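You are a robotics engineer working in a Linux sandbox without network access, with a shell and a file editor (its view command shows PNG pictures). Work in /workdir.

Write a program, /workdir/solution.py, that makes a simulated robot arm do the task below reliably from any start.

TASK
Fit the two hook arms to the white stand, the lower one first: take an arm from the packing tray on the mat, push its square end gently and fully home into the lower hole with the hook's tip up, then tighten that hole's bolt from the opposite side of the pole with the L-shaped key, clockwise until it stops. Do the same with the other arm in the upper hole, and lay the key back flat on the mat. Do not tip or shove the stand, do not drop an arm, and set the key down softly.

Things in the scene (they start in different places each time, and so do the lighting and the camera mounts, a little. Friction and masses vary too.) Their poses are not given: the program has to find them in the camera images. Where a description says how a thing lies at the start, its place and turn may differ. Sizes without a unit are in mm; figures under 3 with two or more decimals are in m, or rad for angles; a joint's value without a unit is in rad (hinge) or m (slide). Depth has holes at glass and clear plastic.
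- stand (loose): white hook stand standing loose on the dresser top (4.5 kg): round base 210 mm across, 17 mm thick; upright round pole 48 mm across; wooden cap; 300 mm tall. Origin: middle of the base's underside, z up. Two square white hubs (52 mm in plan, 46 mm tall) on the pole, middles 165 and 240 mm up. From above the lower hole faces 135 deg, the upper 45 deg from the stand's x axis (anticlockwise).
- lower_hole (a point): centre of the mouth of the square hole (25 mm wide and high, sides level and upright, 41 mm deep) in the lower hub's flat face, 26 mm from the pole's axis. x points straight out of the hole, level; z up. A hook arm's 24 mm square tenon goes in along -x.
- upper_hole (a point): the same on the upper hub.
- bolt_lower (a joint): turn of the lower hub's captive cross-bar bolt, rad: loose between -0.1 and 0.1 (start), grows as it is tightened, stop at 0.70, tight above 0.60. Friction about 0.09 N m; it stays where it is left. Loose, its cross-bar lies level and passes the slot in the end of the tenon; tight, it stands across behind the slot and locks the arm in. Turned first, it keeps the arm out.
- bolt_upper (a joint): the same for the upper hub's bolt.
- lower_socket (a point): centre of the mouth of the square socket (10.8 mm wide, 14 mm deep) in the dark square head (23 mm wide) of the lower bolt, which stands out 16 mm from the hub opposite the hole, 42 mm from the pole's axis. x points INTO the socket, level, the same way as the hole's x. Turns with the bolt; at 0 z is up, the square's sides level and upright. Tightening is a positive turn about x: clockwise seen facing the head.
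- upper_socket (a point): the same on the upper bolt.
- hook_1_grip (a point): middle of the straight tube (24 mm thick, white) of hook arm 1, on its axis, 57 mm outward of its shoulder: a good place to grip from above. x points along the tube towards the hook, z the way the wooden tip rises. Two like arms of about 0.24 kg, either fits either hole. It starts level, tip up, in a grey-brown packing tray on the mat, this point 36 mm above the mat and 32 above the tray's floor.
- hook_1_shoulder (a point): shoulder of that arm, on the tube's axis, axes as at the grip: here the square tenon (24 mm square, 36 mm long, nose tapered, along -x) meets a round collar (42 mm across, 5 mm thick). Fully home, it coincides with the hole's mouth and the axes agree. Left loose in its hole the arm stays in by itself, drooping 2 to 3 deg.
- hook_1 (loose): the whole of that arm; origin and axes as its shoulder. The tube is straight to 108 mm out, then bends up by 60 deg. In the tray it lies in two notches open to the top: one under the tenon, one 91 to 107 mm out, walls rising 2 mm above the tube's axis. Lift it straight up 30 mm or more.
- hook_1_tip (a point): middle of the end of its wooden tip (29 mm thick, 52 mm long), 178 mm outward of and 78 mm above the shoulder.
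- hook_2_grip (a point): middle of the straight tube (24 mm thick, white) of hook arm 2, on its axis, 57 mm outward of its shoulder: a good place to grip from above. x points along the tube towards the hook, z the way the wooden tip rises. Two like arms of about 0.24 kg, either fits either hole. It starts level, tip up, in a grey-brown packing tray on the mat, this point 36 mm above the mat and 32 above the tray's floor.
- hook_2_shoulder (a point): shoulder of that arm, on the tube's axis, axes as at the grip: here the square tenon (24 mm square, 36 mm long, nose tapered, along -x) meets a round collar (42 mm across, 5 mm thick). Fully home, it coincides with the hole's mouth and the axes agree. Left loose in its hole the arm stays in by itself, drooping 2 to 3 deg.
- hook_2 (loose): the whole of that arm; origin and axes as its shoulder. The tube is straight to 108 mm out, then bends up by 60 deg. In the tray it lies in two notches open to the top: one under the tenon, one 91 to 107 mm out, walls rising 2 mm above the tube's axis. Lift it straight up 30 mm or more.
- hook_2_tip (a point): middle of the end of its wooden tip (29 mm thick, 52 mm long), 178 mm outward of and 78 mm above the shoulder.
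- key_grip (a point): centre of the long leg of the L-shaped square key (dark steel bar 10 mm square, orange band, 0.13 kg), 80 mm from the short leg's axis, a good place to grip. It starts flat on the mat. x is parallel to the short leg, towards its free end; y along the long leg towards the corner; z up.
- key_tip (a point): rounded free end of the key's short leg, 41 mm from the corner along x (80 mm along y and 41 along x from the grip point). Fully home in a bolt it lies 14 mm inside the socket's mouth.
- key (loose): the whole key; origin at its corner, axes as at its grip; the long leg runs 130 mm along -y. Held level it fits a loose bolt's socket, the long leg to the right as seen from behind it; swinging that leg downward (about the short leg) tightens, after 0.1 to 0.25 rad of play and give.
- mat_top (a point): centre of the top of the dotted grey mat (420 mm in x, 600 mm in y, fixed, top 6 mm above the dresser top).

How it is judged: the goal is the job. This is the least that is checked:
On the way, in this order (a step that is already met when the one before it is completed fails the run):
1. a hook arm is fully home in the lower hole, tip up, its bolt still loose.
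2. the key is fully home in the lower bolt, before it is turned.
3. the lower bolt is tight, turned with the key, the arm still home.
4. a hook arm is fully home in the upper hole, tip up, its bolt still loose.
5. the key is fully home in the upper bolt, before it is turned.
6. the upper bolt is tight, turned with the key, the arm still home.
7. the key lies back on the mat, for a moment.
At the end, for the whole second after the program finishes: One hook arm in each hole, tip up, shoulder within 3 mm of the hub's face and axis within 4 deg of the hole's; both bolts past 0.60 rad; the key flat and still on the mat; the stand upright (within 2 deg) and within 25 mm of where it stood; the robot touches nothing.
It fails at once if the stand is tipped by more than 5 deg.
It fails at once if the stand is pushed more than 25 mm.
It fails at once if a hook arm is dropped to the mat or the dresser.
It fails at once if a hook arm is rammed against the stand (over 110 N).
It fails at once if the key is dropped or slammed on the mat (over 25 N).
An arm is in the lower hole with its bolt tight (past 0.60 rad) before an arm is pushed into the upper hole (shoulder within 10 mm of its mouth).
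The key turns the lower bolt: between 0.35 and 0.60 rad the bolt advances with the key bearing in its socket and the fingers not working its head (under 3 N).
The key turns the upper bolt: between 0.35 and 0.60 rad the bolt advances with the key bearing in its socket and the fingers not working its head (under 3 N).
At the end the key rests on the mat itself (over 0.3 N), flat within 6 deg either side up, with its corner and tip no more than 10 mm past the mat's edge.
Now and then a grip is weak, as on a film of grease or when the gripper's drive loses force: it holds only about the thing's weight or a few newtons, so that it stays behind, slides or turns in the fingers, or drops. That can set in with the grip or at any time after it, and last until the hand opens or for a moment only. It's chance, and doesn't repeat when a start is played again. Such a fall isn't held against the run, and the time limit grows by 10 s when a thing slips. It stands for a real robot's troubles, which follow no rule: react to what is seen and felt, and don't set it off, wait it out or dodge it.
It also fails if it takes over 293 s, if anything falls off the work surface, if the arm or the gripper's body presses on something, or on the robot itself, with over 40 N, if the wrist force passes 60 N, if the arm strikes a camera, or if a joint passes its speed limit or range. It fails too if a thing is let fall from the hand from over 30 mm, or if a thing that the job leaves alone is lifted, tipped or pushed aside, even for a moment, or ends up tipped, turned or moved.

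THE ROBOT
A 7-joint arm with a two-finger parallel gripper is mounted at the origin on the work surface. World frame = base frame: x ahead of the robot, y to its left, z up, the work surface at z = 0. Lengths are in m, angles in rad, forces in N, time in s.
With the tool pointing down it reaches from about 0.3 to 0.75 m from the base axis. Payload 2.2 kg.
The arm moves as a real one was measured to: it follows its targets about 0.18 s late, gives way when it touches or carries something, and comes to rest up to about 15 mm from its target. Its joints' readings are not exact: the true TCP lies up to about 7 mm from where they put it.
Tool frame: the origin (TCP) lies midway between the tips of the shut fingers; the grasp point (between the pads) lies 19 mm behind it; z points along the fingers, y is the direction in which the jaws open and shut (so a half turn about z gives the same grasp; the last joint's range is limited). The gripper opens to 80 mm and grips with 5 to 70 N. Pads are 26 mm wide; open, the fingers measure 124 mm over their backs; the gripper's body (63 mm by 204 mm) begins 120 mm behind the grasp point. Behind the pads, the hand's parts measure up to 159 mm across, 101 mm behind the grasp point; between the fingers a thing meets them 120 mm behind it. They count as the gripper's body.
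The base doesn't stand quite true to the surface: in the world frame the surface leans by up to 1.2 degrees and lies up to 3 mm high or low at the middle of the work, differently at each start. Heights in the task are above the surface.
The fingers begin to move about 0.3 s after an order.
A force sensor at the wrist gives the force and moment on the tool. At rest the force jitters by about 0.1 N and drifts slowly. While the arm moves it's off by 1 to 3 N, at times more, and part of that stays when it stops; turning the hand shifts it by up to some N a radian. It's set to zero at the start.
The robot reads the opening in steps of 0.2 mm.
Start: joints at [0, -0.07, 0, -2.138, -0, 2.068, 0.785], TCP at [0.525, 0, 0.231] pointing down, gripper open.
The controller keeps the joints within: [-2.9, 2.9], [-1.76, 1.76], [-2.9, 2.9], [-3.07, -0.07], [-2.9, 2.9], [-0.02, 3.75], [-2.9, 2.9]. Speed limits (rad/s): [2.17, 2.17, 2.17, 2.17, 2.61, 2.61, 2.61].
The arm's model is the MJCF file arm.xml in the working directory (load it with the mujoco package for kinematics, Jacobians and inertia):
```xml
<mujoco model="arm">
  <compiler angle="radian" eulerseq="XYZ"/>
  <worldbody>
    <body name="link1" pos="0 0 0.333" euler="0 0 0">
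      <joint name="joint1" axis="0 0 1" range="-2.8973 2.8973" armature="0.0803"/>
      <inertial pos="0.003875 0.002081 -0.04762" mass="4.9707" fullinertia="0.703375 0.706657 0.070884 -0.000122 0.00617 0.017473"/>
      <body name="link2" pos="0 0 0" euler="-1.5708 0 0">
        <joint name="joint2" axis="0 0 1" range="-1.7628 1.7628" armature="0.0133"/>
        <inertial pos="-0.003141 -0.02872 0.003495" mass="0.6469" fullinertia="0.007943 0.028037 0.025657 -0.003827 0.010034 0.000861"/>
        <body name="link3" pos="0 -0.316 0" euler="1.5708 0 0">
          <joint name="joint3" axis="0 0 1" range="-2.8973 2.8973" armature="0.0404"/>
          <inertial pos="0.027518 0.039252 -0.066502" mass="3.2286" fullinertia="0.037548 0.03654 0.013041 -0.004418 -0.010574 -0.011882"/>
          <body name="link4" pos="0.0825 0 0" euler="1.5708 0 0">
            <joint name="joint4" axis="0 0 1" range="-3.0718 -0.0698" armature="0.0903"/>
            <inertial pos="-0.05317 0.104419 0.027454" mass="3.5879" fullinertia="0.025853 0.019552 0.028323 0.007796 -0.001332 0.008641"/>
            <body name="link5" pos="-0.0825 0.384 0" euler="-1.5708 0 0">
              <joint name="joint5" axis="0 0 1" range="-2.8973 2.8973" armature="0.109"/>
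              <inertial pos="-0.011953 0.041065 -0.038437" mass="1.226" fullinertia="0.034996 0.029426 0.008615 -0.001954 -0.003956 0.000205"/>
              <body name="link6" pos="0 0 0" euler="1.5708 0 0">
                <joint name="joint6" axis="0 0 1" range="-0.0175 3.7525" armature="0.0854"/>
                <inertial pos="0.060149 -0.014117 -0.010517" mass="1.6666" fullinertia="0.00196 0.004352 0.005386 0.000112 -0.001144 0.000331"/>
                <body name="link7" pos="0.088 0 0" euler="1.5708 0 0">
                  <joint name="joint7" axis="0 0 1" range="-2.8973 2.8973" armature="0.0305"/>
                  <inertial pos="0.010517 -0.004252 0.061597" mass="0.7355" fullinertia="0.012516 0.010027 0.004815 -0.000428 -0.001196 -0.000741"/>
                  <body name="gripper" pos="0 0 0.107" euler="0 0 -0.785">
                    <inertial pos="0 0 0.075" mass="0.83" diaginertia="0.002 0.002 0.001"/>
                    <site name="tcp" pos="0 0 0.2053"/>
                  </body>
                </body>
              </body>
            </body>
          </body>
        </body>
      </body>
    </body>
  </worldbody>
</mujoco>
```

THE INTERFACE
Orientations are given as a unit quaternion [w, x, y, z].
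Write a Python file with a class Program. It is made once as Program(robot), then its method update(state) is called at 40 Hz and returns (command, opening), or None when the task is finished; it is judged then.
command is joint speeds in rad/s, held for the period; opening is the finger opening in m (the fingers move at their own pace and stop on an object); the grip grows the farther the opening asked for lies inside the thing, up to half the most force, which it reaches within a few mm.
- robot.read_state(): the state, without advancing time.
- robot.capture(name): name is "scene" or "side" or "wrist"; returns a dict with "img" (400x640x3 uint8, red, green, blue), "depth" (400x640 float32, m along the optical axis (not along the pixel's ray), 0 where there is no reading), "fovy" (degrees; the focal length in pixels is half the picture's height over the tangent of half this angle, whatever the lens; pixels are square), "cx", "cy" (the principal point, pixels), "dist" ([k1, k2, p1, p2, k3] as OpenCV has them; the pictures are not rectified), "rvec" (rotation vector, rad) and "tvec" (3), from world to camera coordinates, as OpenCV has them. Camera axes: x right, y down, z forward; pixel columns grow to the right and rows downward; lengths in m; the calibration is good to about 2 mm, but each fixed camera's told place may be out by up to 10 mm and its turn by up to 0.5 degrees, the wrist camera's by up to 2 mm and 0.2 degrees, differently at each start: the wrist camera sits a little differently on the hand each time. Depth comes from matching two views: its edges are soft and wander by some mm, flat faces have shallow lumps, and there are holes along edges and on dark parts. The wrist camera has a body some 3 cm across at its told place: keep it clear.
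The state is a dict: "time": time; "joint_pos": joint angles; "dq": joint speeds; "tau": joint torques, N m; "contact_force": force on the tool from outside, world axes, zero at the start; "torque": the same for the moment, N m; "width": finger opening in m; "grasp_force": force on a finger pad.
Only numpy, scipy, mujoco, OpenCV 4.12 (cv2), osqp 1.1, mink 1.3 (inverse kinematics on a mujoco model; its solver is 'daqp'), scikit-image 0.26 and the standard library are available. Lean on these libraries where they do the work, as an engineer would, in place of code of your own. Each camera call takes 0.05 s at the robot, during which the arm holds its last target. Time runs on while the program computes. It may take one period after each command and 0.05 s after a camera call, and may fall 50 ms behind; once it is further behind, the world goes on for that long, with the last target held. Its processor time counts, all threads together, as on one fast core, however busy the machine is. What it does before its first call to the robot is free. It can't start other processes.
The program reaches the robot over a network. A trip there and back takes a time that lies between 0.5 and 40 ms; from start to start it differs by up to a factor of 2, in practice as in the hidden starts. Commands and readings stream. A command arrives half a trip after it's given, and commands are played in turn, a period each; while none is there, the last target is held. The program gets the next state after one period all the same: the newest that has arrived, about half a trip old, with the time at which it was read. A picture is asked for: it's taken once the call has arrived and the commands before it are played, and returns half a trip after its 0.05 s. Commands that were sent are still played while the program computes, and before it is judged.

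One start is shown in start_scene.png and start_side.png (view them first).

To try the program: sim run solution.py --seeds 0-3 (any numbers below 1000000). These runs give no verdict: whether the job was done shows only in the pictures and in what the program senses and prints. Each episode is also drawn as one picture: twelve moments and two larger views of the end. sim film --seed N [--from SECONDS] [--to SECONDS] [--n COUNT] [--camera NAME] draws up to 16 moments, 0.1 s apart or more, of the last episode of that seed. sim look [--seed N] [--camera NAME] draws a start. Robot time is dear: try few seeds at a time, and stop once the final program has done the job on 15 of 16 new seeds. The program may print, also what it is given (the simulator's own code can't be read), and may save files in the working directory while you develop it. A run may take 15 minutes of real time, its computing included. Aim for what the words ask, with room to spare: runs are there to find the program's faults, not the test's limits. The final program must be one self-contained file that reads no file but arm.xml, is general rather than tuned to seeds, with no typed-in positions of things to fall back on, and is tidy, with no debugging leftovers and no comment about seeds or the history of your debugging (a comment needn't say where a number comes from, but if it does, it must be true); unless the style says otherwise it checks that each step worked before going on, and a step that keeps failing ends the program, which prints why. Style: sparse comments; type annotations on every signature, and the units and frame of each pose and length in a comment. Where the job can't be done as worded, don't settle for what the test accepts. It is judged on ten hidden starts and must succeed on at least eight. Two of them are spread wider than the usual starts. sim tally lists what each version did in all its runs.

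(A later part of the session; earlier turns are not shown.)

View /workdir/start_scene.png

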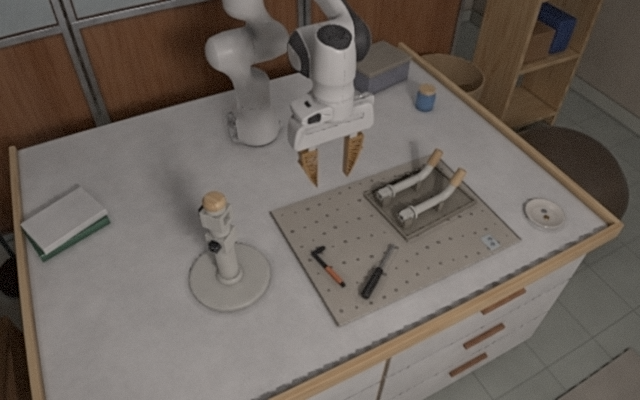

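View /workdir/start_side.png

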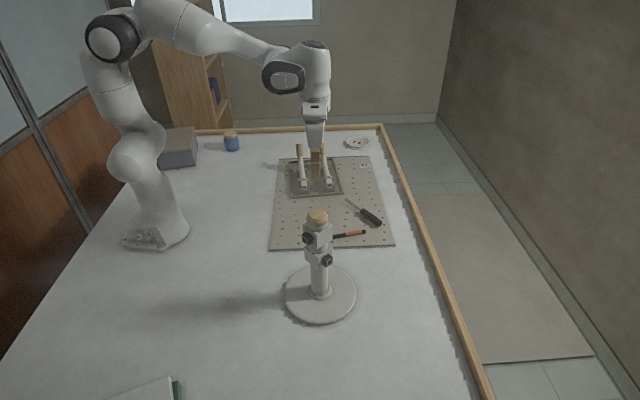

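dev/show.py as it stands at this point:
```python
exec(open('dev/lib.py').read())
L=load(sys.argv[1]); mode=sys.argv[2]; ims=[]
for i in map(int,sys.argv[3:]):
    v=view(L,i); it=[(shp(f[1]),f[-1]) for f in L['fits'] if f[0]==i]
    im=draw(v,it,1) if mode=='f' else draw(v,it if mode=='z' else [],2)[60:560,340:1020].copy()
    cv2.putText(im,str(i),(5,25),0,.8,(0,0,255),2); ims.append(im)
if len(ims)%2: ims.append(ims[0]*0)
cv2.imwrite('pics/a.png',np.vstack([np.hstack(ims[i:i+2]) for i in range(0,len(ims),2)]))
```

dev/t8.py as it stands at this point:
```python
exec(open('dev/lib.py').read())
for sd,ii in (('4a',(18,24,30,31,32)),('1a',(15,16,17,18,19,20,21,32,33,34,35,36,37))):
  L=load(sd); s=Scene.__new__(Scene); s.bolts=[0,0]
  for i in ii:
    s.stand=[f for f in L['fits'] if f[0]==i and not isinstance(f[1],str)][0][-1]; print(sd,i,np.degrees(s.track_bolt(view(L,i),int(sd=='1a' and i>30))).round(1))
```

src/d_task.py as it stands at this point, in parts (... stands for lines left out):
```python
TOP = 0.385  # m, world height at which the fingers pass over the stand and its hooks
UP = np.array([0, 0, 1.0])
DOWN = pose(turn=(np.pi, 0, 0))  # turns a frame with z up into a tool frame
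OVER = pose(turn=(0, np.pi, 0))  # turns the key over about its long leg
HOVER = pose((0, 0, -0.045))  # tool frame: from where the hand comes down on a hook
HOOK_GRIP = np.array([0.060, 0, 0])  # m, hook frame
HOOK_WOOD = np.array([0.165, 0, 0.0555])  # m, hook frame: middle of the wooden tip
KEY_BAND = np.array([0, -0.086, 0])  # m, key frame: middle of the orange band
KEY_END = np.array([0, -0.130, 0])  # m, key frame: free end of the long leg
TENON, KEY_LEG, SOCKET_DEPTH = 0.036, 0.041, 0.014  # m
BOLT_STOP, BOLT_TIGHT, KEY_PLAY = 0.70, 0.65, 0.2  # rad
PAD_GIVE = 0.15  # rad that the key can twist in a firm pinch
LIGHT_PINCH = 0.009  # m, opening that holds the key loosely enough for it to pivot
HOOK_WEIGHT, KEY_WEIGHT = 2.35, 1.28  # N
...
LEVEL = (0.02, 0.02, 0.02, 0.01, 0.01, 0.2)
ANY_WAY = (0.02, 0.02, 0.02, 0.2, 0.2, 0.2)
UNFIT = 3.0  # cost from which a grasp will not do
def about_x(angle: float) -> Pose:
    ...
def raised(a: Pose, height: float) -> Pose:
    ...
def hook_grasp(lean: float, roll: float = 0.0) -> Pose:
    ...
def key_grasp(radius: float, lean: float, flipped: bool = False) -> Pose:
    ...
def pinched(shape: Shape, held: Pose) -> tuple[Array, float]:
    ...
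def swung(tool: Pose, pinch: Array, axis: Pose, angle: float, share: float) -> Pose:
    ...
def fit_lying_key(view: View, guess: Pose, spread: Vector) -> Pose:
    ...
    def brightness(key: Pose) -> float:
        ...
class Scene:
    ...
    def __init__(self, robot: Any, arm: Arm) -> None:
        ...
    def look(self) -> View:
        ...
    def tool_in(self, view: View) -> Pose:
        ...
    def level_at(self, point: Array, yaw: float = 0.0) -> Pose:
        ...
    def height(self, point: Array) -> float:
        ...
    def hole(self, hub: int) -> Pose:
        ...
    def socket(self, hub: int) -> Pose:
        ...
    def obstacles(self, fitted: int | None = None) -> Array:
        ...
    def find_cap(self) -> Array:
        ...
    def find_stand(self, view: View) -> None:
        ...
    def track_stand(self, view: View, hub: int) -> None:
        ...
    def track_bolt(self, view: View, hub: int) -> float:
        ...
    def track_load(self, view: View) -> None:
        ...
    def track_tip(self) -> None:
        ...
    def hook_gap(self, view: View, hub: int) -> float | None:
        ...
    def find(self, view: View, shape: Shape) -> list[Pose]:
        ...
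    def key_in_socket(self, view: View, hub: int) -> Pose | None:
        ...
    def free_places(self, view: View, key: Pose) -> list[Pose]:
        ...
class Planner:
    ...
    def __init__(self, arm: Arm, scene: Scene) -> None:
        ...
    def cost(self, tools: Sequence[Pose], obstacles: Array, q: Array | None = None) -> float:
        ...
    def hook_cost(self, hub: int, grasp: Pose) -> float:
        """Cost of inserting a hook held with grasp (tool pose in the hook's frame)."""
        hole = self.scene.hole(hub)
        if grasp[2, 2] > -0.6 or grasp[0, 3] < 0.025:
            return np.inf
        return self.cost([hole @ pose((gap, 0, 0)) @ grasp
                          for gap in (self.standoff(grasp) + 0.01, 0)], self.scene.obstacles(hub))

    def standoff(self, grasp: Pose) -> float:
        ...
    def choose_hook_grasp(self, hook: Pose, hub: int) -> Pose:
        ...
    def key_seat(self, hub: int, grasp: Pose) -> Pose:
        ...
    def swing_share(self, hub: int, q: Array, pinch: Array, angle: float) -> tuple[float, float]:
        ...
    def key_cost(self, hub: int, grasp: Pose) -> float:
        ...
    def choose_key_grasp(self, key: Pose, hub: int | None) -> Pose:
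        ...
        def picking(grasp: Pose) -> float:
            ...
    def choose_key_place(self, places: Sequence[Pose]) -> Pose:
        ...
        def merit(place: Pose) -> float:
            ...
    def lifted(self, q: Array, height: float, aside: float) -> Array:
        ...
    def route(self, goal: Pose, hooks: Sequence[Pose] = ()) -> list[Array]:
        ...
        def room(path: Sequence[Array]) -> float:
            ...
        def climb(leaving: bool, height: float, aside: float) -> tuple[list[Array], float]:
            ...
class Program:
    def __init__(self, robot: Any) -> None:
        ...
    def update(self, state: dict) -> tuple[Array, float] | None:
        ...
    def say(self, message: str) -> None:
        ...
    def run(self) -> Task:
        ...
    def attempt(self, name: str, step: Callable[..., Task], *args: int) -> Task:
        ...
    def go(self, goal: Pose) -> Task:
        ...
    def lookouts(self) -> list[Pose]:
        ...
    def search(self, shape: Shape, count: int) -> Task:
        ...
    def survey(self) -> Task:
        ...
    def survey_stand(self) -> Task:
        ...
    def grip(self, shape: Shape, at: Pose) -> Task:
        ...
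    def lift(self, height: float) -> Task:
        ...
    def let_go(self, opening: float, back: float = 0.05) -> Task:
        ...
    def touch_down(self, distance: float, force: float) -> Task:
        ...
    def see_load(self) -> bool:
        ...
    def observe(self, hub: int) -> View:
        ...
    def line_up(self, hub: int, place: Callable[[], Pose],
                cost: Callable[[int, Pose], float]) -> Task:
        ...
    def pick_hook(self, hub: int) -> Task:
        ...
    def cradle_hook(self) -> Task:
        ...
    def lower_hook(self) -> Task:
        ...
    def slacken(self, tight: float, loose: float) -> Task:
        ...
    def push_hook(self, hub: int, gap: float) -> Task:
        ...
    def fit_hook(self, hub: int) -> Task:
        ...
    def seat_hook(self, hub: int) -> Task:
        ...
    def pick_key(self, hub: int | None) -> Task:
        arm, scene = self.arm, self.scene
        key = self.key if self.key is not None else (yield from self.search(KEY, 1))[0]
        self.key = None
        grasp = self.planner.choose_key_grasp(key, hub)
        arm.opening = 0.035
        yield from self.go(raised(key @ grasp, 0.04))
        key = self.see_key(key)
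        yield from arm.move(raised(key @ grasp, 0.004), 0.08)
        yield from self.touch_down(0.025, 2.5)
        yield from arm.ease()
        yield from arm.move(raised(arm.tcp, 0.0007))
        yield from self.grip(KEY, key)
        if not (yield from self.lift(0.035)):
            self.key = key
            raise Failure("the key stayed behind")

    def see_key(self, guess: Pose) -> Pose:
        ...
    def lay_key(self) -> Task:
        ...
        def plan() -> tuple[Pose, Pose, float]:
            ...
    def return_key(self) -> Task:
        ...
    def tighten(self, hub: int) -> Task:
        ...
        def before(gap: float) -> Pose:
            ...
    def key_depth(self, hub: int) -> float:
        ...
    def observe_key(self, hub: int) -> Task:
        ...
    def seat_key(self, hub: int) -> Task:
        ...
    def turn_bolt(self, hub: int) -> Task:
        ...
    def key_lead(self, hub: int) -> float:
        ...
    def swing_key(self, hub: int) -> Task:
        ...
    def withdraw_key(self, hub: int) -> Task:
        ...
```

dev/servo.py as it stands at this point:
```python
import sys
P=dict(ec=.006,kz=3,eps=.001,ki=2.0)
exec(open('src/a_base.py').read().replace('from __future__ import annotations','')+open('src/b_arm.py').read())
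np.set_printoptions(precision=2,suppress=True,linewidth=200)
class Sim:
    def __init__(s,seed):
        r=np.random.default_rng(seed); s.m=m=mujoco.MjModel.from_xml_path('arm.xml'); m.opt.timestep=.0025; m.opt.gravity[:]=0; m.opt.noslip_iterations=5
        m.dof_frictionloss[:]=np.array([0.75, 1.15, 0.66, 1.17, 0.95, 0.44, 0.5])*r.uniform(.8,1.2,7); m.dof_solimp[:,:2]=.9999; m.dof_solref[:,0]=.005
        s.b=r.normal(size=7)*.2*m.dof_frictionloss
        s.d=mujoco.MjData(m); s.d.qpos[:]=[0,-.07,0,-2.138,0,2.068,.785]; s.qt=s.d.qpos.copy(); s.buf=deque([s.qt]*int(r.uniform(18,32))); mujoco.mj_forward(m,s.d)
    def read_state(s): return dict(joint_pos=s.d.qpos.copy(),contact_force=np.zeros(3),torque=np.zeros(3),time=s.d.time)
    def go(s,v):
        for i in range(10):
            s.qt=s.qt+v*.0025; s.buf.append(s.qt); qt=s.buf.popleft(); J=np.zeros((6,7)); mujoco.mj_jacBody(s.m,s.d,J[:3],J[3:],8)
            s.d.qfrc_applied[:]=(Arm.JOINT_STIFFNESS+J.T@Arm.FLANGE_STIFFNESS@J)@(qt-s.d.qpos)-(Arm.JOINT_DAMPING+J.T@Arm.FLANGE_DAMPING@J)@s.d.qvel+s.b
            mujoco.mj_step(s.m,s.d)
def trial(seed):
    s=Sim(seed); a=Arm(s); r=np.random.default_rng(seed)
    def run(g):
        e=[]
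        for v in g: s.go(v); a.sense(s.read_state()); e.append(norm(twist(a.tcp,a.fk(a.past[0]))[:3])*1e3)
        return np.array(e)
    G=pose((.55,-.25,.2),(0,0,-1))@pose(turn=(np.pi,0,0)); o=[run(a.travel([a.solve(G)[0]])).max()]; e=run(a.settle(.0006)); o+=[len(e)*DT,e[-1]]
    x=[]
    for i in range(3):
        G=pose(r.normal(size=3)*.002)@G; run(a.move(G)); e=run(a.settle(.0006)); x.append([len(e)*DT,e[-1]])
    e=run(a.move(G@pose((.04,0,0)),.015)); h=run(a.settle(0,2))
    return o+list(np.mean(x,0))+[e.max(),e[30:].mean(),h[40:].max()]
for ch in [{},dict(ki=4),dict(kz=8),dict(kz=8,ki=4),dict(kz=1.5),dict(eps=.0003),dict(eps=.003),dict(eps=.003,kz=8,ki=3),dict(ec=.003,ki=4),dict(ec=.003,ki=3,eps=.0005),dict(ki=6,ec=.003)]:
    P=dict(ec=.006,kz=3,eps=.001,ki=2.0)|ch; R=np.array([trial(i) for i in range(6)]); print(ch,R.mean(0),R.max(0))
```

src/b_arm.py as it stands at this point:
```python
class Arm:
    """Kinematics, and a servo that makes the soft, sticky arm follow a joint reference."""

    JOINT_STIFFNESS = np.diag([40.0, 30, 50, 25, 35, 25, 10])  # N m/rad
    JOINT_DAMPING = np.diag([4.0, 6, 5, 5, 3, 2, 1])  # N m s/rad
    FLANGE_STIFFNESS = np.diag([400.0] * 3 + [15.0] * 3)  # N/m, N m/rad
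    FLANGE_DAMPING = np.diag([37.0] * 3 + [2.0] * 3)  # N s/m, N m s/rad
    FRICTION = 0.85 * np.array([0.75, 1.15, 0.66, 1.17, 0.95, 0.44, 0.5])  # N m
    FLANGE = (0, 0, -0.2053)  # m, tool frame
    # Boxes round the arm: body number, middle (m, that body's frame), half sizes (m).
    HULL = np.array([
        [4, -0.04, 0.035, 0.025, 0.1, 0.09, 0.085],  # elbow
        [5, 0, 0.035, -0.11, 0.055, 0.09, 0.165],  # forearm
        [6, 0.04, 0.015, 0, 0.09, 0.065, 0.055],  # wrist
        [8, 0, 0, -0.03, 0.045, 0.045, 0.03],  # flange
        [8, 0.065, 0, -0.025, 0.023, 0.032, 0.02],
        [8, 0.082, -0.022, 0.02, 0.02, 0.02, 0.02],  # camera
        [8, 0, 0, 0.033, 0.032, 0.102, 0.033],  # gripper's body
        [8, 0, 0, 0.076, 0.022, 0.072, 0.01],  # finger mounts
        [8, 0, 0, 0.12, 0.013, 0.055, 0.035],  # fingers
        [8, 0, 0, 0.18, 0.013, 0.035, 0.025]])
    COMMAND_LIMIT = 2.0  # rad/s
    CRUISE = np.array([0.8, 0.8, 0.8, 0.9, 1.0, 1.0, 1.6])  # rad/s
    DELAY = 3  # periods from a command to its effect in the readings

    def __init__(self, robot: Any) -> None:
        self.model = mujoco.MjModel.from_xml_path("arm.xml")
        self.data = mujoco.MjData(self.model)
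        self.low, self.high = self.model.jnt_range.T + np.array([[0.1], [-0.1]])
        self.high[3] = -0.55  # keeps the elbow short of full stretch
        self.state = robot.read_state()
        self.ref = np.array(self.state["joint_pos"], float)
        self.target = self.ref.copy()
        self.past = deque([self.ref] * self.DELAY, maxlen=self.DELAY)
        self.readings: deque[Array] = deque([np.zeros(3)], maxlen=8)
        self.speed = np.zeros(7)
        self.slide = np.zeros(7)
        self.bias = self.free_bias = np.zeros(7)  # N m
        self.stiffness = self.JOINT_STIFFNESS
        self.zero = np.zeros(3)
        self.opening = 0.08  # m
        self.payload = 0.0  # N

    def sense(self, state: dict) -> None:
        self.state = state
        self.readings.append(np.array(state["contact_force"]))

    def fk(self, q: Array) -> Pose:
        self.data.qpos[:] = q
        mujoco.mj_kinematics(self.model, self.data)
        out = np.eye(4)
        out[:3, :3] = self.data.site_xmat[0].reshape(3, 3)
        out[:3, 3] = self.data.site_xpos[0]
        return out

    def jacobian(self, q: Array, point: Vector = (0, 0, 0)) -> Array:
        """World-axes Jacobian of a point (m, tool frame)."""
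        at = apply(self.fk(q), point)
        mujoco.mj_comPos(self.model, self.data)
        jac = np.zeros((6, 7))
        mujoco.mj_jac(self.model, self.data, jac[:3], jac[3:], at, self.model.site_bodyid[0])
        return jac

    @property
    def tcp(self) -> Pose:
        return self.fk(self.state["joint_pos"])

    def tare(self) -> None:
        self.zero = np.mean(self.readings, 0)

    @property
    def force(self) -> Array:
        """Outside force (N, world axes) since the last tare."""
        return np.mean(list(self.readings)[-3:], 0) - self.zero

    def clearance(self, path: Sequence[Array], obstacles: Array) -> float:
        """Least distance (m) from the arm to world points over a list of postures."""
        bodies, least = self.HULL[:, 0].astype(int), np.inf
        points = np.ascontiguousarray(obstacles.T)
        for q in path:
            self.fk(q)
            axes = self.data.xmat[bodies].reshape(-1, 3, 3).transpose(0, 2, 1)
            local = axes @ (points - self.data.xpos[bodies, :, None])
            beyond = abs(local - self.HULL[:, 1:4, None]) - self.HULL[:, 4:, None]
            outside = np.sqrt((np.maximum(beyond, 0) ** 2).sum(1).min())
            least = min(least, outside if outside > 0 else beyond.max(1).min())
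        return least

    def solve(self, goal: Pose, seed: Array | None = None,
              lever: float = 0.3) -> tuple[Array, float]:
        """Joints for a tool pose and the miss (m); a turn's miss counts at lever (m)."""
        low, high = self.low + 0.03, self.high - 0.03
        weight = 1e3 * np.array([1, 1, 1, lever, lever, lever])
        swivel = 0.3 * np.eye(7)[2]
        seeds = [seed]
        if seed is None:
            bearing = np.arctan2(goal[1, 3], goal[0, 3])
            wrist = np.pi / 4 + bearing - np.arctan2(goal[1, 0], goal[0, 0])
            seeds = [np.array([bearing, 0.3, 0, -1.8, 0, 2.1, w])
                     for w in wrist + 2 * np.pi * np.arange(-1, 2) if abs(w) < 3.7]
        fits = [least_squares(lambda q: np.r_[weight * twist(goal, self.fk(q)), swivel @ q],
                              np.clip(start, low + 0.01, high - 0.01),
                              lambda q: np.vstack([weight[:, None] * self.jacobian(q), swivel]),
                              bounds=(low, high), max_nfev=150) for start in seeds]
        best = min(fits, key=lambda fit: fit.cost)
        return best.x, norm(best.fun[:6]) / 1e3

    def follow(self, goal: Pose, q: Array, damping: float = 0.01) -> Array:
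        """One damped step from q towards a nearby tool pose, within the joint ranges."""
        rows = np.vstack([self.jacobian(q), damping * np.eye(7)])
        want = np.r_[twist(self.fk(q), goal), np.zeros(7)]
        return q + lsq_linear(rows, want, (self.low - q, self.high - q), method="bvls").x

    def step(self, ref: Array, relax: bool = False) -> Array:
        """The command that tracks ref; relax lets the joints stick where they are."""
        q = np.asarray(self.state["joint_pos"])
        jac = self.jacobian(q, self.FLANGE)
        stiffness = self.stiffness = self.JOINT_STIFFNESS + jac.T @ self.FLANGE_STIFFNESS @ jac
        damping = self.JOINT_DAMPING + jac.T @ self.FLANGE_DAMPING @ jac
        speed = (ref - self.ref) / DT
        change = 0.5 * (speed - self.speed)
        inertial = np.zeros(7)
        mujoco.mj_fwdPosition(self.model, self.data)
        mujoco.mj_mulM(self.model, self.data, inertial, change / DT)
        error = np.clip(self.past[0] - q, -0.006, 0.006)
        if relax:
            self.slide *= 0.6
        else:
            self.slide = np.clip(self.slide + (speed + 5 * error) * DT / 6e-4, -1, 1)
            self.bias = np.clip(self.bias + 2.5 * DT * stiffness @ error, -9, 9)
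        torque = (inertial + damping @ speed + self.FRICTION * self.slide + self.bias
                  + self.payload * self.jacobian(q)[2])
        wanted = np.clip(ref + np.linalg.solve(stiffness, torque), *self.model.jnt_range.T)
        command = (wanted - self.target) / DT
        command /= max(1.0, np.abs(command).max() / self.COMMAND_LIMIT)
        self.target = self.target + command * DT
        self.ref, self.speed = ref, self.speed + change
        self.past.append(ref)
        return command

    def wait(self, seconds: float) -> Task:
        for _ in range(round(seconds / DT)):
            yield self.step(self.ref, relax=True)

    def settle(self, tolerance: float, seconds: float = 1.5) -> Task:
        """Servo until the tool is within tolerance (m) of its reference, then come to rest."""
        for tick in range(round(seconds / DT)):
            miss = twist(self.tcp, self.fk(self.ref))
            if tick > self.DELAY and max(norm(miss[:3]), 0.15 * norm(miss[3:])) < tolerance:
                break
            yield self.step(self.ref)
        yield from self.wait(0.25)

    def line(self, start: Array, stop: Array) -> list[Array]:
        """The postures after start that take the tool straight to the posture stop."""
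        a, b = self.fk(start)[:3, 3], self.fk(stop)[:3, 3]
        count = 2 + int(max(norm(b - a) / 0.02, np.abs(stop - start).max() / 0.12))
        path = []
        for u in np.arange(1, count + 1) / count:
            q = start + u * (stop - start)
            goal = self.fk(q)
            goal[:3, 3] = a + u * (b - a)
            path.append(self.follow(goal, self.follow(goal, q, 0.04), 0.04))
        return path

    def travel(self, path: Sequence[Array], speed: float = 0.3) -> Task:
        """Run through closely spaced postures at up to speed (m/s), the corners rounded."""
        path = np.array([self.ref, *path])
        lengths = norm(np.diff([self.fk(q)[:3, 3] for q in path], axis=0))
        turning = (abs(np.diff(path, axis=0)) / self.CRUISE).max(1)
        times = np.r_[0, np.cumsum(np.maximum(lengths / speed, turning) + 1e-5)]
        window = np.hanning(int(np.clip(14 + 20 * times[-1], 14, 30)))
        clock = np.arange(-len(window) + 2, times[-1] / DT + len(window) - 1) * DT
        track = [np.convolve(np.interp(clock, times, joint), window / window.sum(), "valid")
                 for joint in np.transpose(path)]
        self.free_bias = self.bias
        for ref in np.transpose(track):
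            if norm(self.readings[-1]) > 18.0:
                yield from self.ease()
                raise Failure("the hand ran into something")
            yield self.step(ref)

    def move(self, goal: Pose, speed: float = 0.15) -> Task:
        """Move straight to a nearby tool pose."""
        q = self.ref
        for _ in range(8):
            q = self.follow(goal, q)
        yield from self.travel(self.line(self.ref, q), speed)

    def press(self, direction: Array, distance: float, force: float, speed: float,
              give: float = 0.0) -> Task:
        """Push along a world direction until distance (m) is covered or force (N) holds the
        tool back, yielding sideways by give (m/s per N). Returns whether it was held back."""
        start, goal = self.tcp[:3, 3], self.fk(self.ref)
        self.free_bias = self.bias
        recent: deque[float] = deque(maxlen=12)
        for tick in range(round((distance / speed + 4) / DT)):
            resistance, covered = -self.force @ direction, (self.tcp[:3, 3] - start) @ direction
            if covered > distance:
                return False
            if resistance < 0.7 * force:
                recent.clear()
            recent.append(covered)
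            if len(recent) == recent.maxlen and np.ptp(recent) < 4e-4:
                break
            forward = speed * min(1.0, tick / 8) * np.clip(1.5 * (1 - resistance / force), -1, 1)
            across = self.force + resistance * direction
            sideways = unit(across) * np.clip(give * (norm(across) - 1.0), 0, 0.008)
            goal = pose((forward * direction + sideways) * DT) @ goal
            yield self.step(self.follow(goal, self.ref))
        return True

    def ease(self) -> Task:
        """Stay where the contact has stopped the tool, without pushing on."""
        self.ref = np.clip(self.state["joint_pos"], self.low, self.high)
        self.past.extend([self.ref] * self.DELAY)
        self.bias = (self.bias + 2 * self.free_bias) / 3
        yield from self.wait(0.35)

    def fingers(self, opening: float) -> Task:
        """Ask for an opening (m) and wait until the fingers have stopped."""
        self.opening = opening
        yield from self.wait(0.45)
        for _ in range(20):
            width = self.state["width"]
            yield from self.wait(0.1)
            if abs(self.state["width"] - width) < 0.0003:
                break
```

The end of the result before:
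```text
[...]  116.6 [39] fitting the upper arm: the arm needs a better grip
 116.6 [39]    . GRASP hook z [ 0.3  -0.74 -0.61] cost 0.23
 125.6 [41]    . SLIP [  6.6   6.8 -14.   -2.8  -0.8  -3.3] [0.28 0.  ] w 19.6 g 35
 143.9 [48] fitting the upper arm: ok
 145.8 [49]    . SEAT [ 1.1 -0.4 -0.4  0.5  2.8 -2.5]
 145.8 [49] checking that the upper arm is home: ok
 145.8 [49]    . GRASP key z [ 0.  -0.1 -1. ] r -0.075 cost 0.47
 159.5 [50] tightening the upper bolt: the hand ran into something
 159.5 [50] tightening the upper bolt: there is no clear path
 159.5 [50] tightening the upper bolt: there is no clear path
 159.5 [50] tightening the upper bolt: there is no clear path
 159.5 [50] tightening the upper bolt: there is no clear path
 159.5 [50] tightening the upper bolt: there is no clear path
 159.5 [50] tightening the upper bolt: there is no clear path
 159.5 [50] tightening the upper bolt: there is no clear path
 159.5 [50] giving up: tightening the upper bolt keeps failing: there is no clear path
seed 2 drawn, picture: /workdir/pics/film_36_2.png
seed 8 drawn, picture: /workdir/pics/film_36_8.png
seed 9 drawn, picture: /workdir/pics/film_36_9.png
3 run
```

```bash
cd /workdir && tail -22 data/s9.txt; sim film --seed 9 --from 152 --to 160 --n 12 --camera side
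```

```text
 125.6 [41]    . SLIP [  6.6   6.8 -14.   -2.8  -0.8  -3.3] [0.28 0.  ] w 19.6 g 35
 125.6 [43]    . route top 0.23 room 35 q [-0.44  0.2  -0.   -2.07 -1.71  3.09 -1.95]
 130.6 [44]    . held [ 0.   0.2  0.1 -1.1  0.1 -0.1] [0.29 0.  ] w 19.6 g 35
 133.2 [47]    . held [-0.  -0.   0.  -0.1 -0.  -0. ] [0.29 0.  ] w 19.6 g 35
 141.1 [47]    . press True 109.7 F -5.3 of 5.5
 141.4 [48]    . collar None kin -0.8
 142.4 [48]    . fingers 0.055 w 55.0 g 0.0
 143.9 [48] fitting the upper arm: ok
 145.8 [49]    . collar None kin 87.9
 145.8 [49]    . SEAT [ 1.1 -0.4 -0.4  0.5  2.8 -2.5]
 145.8 [49] checking that the upper arm is home: ok
 145.8 [49]    . GRASP key z [ 0.  -0.1 -1. ] r -0.075 cost 0.47
 145.8 [49]    . route top 0.28 room -7 q [-0.06  0.34 -0.   -2.14 -0.    2.58 -2.38]
 159.5 [50] tightening the upper bolt: the hand ran into something
 159.5 [50] tightening the upper bolt: there is no clear path
 159.5 [50] tightening the upper bolt: there is no clear path
 159.5 [50] tightening the upper bolt: there is no clear path
 159.5 [50] tightening the upper bolt: there is no clear path
 159.5 [50] tightening the upper bolt: there is no clear path
 159.5 [50] tightening the upper bolt: there is no clear path
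 159.5 [50] tightening the upper bolt: there is no clear path
 159.5 [50] giving up: tightening the upper bolt keeps failing: there is no clear path
picture: /workdir/pics/part_1_9.png
```

View /workdir/pics/part_1_9.png

View /workdir/pics/film_36_8.png

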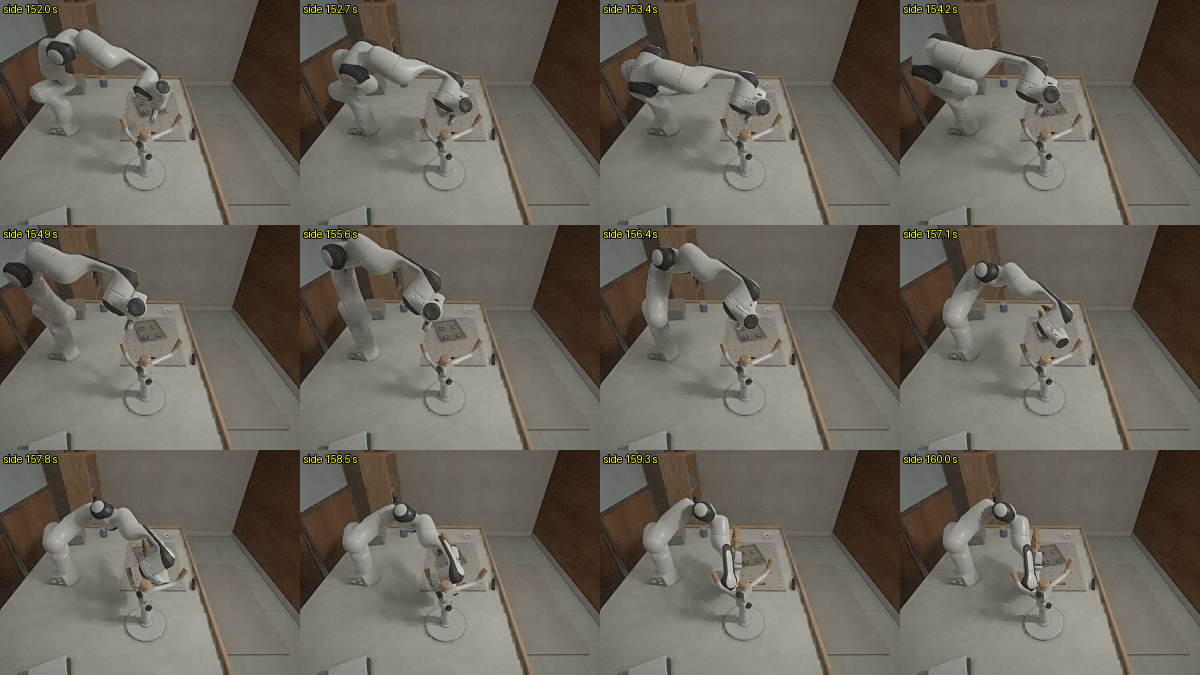

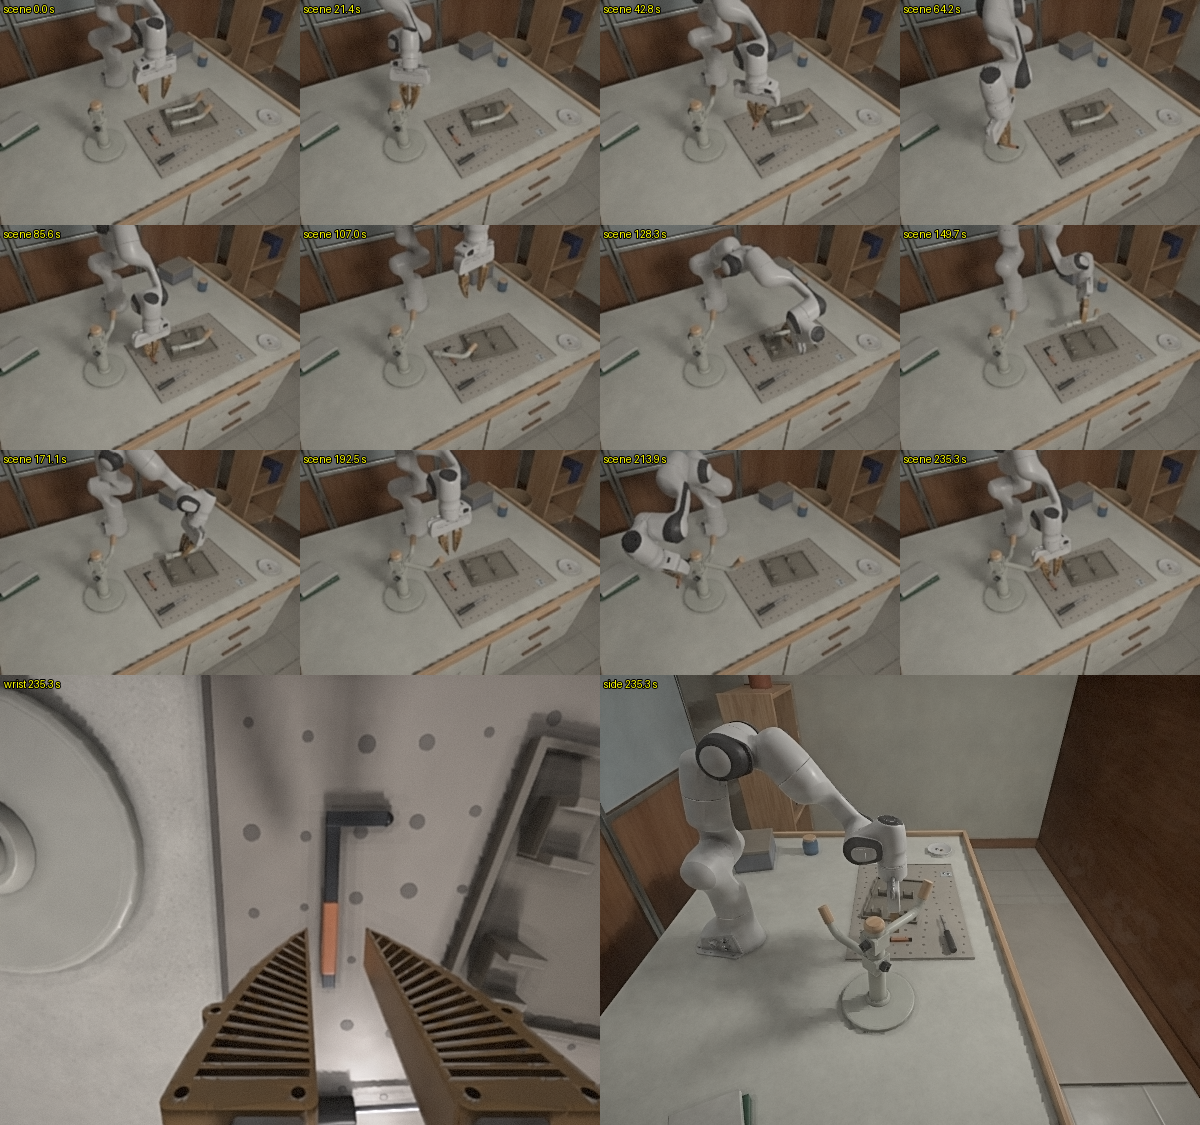

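```bash
cd /workdir && cat > dev/t16.py <<'E'
exec(open('dev/lib.py').read())
L=load(9); a,s,p,key,pl=mkscene(L); s.fitted=2; s.hooks=[]
for x in L['st'][::20]:
    if x[0]['time']>140: print(round(x[0]['time'],1),x[1],a.fk(x[1])[:3,3],a.fk(x[1])[:3,2])
q=[x[1] for x in L['st'] if x[0]['time']<145.81][-1]; a.ref=q
for h in (.28,.31,TOP,TOP+.07):
    for sd in(0,.05,.11): print(h,sd,p.lifted(q,h,sd))
t=time.time(); r=p.route(raised(key@key_grasp(.075,.1),.04)); print(time.time()-t,len(r),a.clearance(r,s.obstacles()),parts(a,q,s.obstacles()))
E
python dev/t16.py
```

```text
140.3 [-0.66  0.11  0.02 -2.13 -2.15  3.26 -1.64] [ 0.6  -0.31  0.23] [ 0.66 -0.36 -0.66]
140.8 [-0.71  0.11  0.07 -2.12 -2.23  3.26 -1.56] [ 0.59 -0.31  0.23] [ 0.66 -0.36 -0.66]
141.3 [-0.71  0.11  0.08 -2.11 -2.24  3.26 -1.55] [ 0.6  -0.31  0.23] [ 0.66 -0.35 -0.66]
141.9 [-0.71  0.11  0.08 -2.11 -2.24  3.26 -1.55] [ 0.6  -0.31  0.23] [ 0.66 -0.35 -0.66]
142.4 [-0.71  0.11  0.08 -2.11 -2.24  3.26 -1.55] [ 0.6  -0.31  0.23] [ 0.66 -0.35 -0.66]
142.9 [-0.75  0.06  0.09 -2.18 -2.05  3.28 -1.75] [ 0.59 -0.3   0.24] [ 0.66 -0.35 -0.66]
143.4 [-0.82 -0.07  0.13 -2.36 -1.62  3.3  -2.2 ] [ 0.56 -0.29  0.26] [ 0.66 -0.35 -0.66]
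143.9 [-0.82 -0.07  0.13 -2.37 -1.59  3.3  -2.23] [ 0.56 -0.29  0.26] [ 0.66 -0.35 -0.66]
144.4 [-0.79 -0.05  0.17 -2.34 -1.57  3.24 -2.21] [ 0.59 -0.27  0.26] [ 0.66 -0.36 -0.66]
144.9 [-0.71  0.03  0.25 -2.25 -1.46  3.1  -2.22] [ 0.65 -0.23  0.26] [ 0.66 -0.36 -0.66]
145.4 [-0.68  0.08  0.29 -2.2  -1.4   3.05 -2.25] [ 0.67 -0.21  0.26] [ 0.66 -0.35 -0.66]
147.0 [-0.67  0.08  0.29 -2.2  -1.4   3.05 -2.25] [ 0.67 -0.21  0.26] [ 0.66 -0.35 -0.66]
147.5 [-0.43  0.13  0.14 -2.11 -1.28  2.97 -2.29] [ 0.71 -0.17  0.27] [ 0.67 -0.35 -0.66]
148.0 [-0.08  0.14  0.01 -2.04 -0.95  2.7  -2.24] [ 0.73 -0.1   0.28] [ 0.58 -0.39 -0.72]
148.5 [ 0.06  0.11  0.03 -1.97 -0.46  2.35 -2.15] [ 0.67 -0.01  0.26] [ 0.34 -0.28 -0.9 ]
149.0 [ 0.12  0.16  0.   -1.88 -0.05  2.15 -2.18] [0.63 0.07 0.23] [ 0.12 -0.03 -0.99]
149.5 [ 0.11  0.32  0.   -2.02 -0.03  2.44 -2.19] [0.63 0.06 0.1 ] [ 0.1  -0.01 -0.99]
150.0 [-0.05  0.34  0.   -2.14 -0.    2.57 -2.36] [ 0.6  -0.03  0.05] [ 0.1  -0.01 -0.99]
150.5 [-0.06  0.34 -0.   -2.14 -0.    2.58 -2.38] [ 0.6  -0.04  0.05] [ 0.1  -0.01 -0.99]
151.1 [-0.13  0.33  0.06 -2.12  0.06  2.51 -2.4 ] [ 0.6  -0.03  0.06] [ 0.07  0.05 -1.  ]
151.6 [-0.43  0.36  0.29 -1.99  0.26  2.23 -2.47] [ 0.58 -0.02  0.09] [-0.04  0.31 -0.95]
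152.1 [-0.73  0.44  0.52 -1.88  0.36  1.99 -2.5 ] [ 0.57 -0.    0.12] [-0.11  0.56 -0.82]
152.6 [-1.02  0.6   0.8  -1.81  0.34  1.82 -2.45] [0.55 0.01 0.15] [-0.17  0.74 -0.65]
153.1 [-1.26  0.8   1.07 -1.78  0.22  1.72 -2.31] [0.53 0.01 0.19] [-0.2   0.82 -0.53]
153.6 [-1.39  0.76  1.16 -1.81  0.22  1.68 -2.3 ] [ 0.51 -0.    0.23] [-0.19  0.83 -0.53]
154.1 [-1.54  0.63  1.27 -1.87  0.29  1.63 -2.35] [ 0.49 -0.02  0.27] [-0.16  0.82 -0.55]
154.6 [-1.76  0.43  1.41 -1.96  0.44  1.57 -2.46] [ 0.46 -0.02  0.31] [-0.12  0.82 -0.57]
155.1 [-2.    0.2   1.56 -2.04  0.6   1.5  -2.58] [ 0.44 -0.    0.32] [-0.1   0.82 -0.57]
155.6 [-2.35 -0.08  1.81 -2.06  0.85  1.35 -2.74] [0.45 0.02 0.32] [-0.08  0.86 -0.51]
156.1 [-2.51 -0.3   1.97 -1.97  1.04  1.15 -2.76] [0.47 0.06 0.32] [-0.15  0.9  -0.41]
156.6 [-2.65 -0.52  2.12 -1.86  1.22  0.95 -2.78] [0.48 0.1  0.31] [-0.24  0.94 -0.25]
157.1 [-2.78 -0.74  2.24 -1.76  1.41  0.75 -2.79] [0.5  0.12 0.29] [-0.29  0.96 -0.02]
157.6 [-2.8  -1.01  2.12 -1.67  1.71  0.5  -2.79] [0.52 0.09 0.28] [-0.23  0.96  0.12]
158.1 [-2.8  -1.18  2.07 -1.69  1.92  0.29 -2.79] [0.51 0.07 0.28] [-0.22  0.94  0.28]
158.6 [-2.8  -1.09  2.24 -1.95  2.04  0.2  -2.77] [0.49 0.08 0.31] [-0.08  0.82  0.57]
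159.1 [-2.76 -0.97  2.47 -2.25  2.4   0.12 -2.73] [0.47 0.09 0.35] [0.07 0.58 0.81]
0.28 0 [-0.38  0.03  0.   -2.23 -1.18  3.05 -2.45]
0.28 0.05 [-0.29  0.1   0.   -2.14 -1.16  2.97 -2.41]
0.28 0.11 [-0.18  0.19  0.   -2.01 -1.11  2.89 -2.39]
0.31 0 [-0.36 -0.02  0.   -2.25 -0.95  3.02 -2.66]
0.31 0.05 [-0.27  0.05  0.   -2.14 -0.98  2.94 -2.57]
0.31 0.11 [-0.17  0.15  0.   -2.01 -0.98  2.85 -2.52]
0.385 0 [ 0.75 -0.22 -1.01 -2.16 -0.95  2.76 -2.77]
0.385 0.05 [ 0.95 -0.1  -1.16 -2.08 -0.84  2.77 -2.77]
0.385 0.11 [-0.23  0.07  0.09 -1.95 -0.74  2.74 -2.77]
0.455 0 [ 1.05 -0.48 -1.13 -2.02 -1.1   2.44 -2.77]
0.455 0.05 [ 1.19 -0.32 -1.25 -1.94 -0.99  2.49 -2.77]
0.455 0.11 [-1.48  0.2   1.47 -1.81 -0.88  2.49 -2.77]
0.08764004707336426 36 -0.004564633413332655 [388, 84, 133, 138, 126, 113, 104, 84, 15, -4]
```

```bash
cd /workdir && python dev/show.py 9 f 27 33 49 50; python - <<'E'
exec(open('dev/lib.py').read())
L=load(9)
for f in L['fits']:
    if f[0] in(27,50): print(f[0],fmt(f[2]),fmt(f[3]))
E
```

View /workdir/pics/a.png

```text
27 [524.62 -36.87  11.83  -0.54   0.4   87.65] [525.65 -33.53  12.61  -0.15   0.14  87.67]
27 [525.65 -33.53  12.61  -0.15   0.14  87.67] [525.65 -33.53  12.61  -0.13   0.11  87.67]
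50 [525.16 -45.52  12.64  -0.13   0.11  87.67] [527.73 -46.71  11.86  -0.59   0.53  89.17]
50 [ 527.73  -46.71   11.86  126.02 -127.85    0.83] [ 527.65  -43.6    11.83  121.79 -131.94    0.93]
```

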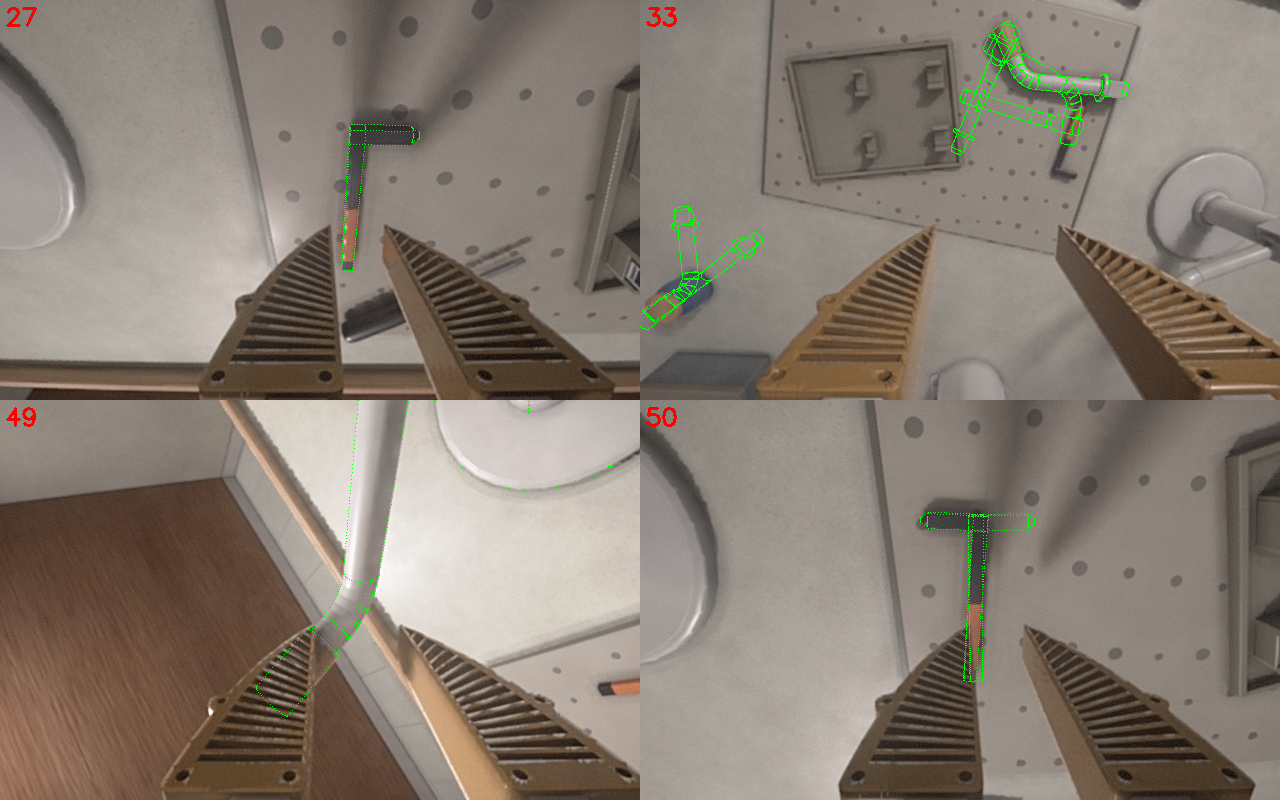

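```bash
cd /workdir && python - <<'E'
exec(open('dev/rep.py').read())
rep('src/d_task.py','''        key = self.key if self.key is not None else (yield from self.search(KEY, 1))[0]
        self.key = None
        grasp = self.planner.choose_key_grasp(key, hub)
        arm.opening = 0.035
        yield from self.go(raised(key @ grasp, 0.04))
        key = self.see_key(key)
''','''        expected = self.key if self.key is not None else (yield from self.search(KEY, 1))[0]
        self.key = None
        grasp = self.planner.choose_key_grasp(expected, hub)
        arm.opening = 0.035
        yield from self.go(raised(expected @ grasp, 0.04))
        key = self.see_key(expected)
        if norm(offset(expected, key)[3:]) > 0.3:
            self.key = key
            raise Failure("the key has turned since it was last seen")
''','''        if grasp[2, 2] > -0.6 or grasp[0, 3] < 0.025:''','''        if grasp[2, 2] > -0.6 or abs(grasp[1, 2]) > 0.45 or grasp[0, 3] < 0.025:''')
rep('src/b_arm.py','''        q = self.ref
        for _ in range(8):
''','''        q = self.ref
        if norm(twist(self.fk(q), goal)[3:]) > 1.0:
            raise Failure("the hand would have to turn too far on the spot")
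        for _ in range(8):
''')
E
grep -h STAND data/s*.txt; grep -h -m2 find data/s*.txt; ls dev data | head -80
```

```text
   5.2 [5]    . STAND [ 543.4 -324.4    3.1    0.2   -0.3  -12.6]
   5.1 [5]    . STAND [ 566.6 -264.8   -1.1    0.1   -0.8   -6.4]
   5.2 [5]    . STAND [ 548.5 -285.1   -0.7   -0.3   -1.5    9.6]
   5.2 [5]    . STAND [ 581.6 -290.8    4.1   -0.8    0.2  -14.8]
   5.0 [5]    . STAND [ 605.9 -264.2   -4.3    0.3   -0.3   -8.5]
   5.1 [5]    . STAND [ 530.5 -292.7    5.6   -0.2    0.4    8.6]
   5.3 [5]    . STAND [ 491.6 -259.8    1.2    0.4   -0.8   -7.3]
   5.3 [5]    . STAND [ 473.9 -277.1    5.3   -0.9    0.1    2.3]
   5.3 [5]    . STAND [ 519.3 -355.3    3.5   -1.2    0.1   -7.9]
   1.9 [2]    . find [array([502.2, 156.8,  50.3,  -0.7,  -1.6,  98.8]), array([600.5, 172.2,  51.6,  -1.3,  -2. ,  98.5])]
   1.9 [3]    . find [array([516.8, -30.3,  16.9,   0.1,  -0.9,  87.5])]
   1.9 [2]    . find [array([472.2, 185.1,  46.1,  -1.1,  -1.4,  65.1]), array([563.5, 143.1,  46.9,  -0.1,  -0.9,  65.6])]
   1.9 [3]    . find [array([460.7,  17.1,  12.4,  -0.4,  -1.3,  81.2])]
   1.9 [2]    . find [array([476.3, 220.6,  42.2,  -1.9,  -2.4,  75. ]), array([573.1, 194.2,  45.1,  -1.6,  -1.7,  75.1])]
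   1.9 [3]    . find [array([507.8, -16.8,  10.3,  -1.1,  -1.9,  87.8])]
   1.9 [2]    . find [array([465.5, 229.6,  45. ,  -0.8,   0.2,  86.1]), array([565.9, 223.7,  44.8,  -0.7,   0. ,  86.5])]
   1.9 [3]    . find [array([537.1,  50.5,  14.5,  -0.3,   0.2,  90.2])]
   1.9 [2]    . find [array([505.4, 135.5,  44.6,  -0.5,  -1.1,  78.6]), array([603.5, 115.8,  45.1,  -0.5,  -1.1,  78.2])]
   1.9 [3]    . find [array([506.9,   1.7,  10.8,   0.1,  -1.3,  81.1])]
   1.9 [2]    . find [array([504.2, 177. ,  49.7,  -0.2,   0.1,  94.2]), array([603.6, 184.3,  49.3,  -0.4,  -0.2,  94. ])]
   1.9 [3]    . find [array([428.8,  19.8,  18.5,  -0.9,   0.8,  83.8])]
   2.1 [2]    . find [array([438.5, 146.7,  49.2,  -0.4,  -1.4,  88.7]), array([538. , 144.4,  51. ,  -1.2,  -2. ,  88.4])]
   2.1 [3]    . find [array([539.1, -23.2,  17. ,  -0.5,  -1.8, 100.3])]
   1.9 [2]    . find [array([465.9, 140.7,  46.2,  -0.7,  -0.2,  80.1]), array([564.1, 123.4,  46.7,  -0.8,  -0. ,  80.1])]
   1.9 [3]    . find [array([495.5, -25.8,  16. ,  -0.5,  -0.1,  91.4])]
   1.9 [2]    . find [array([537.4, 193.1,  41.8,  -0.6,   1.1, 108.4]), array([632.3, 224.2,  42. ,  -1.3,   0.4, 108.1])]
   1.9 [3]    . find [array([524.8, -32.9,  11.8,   0.6,  -1.3,  87.6])]
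data:
live_1799221665493685069.txt
live_1799221665579813184.txt
live_1799221665700511436.txt
out.txt
p0.pkl
s0.pkl
s0.txt
s1.pkl
s1.txt
s1a.pkl
s2.pkl
s2.txt
s3.pkl
s3.txt
s4.pkl
s4.txt
s4a.pkl
s5.pkl
s5.txt
s6.pkl
s6.txt
s7.pkl
s7.txt
s8.pkl
s8.txt
s9.pkl
s9.txt
start_0.pkl
start_1.pkl
start_10.pkl
start_11.pkl
start_12.pkl
start_13.pkl
start_2.pkl
start_3.pkl
start_4.pkl
start_5.pkl
start_6.pkl
start_7.pkl
start_8.pkl
start_9.pkl

dev:
a0.py
a1.py
a2.py
a3.py
fault.py
faults.json
ft.py
go.sh
k.py
lib.py
mkf.py
p0.py
p1.py
rep.py
run.py
servo.py
show.py
t1.py
t10.py
t11.py
t12.py
t13.py
t14.py
t15.py
t16.py
t2.py
t3.py
t4.py
t5.py
t6.py
t7.py
t8.py
t9.py
t9b.py
wrap.py
```

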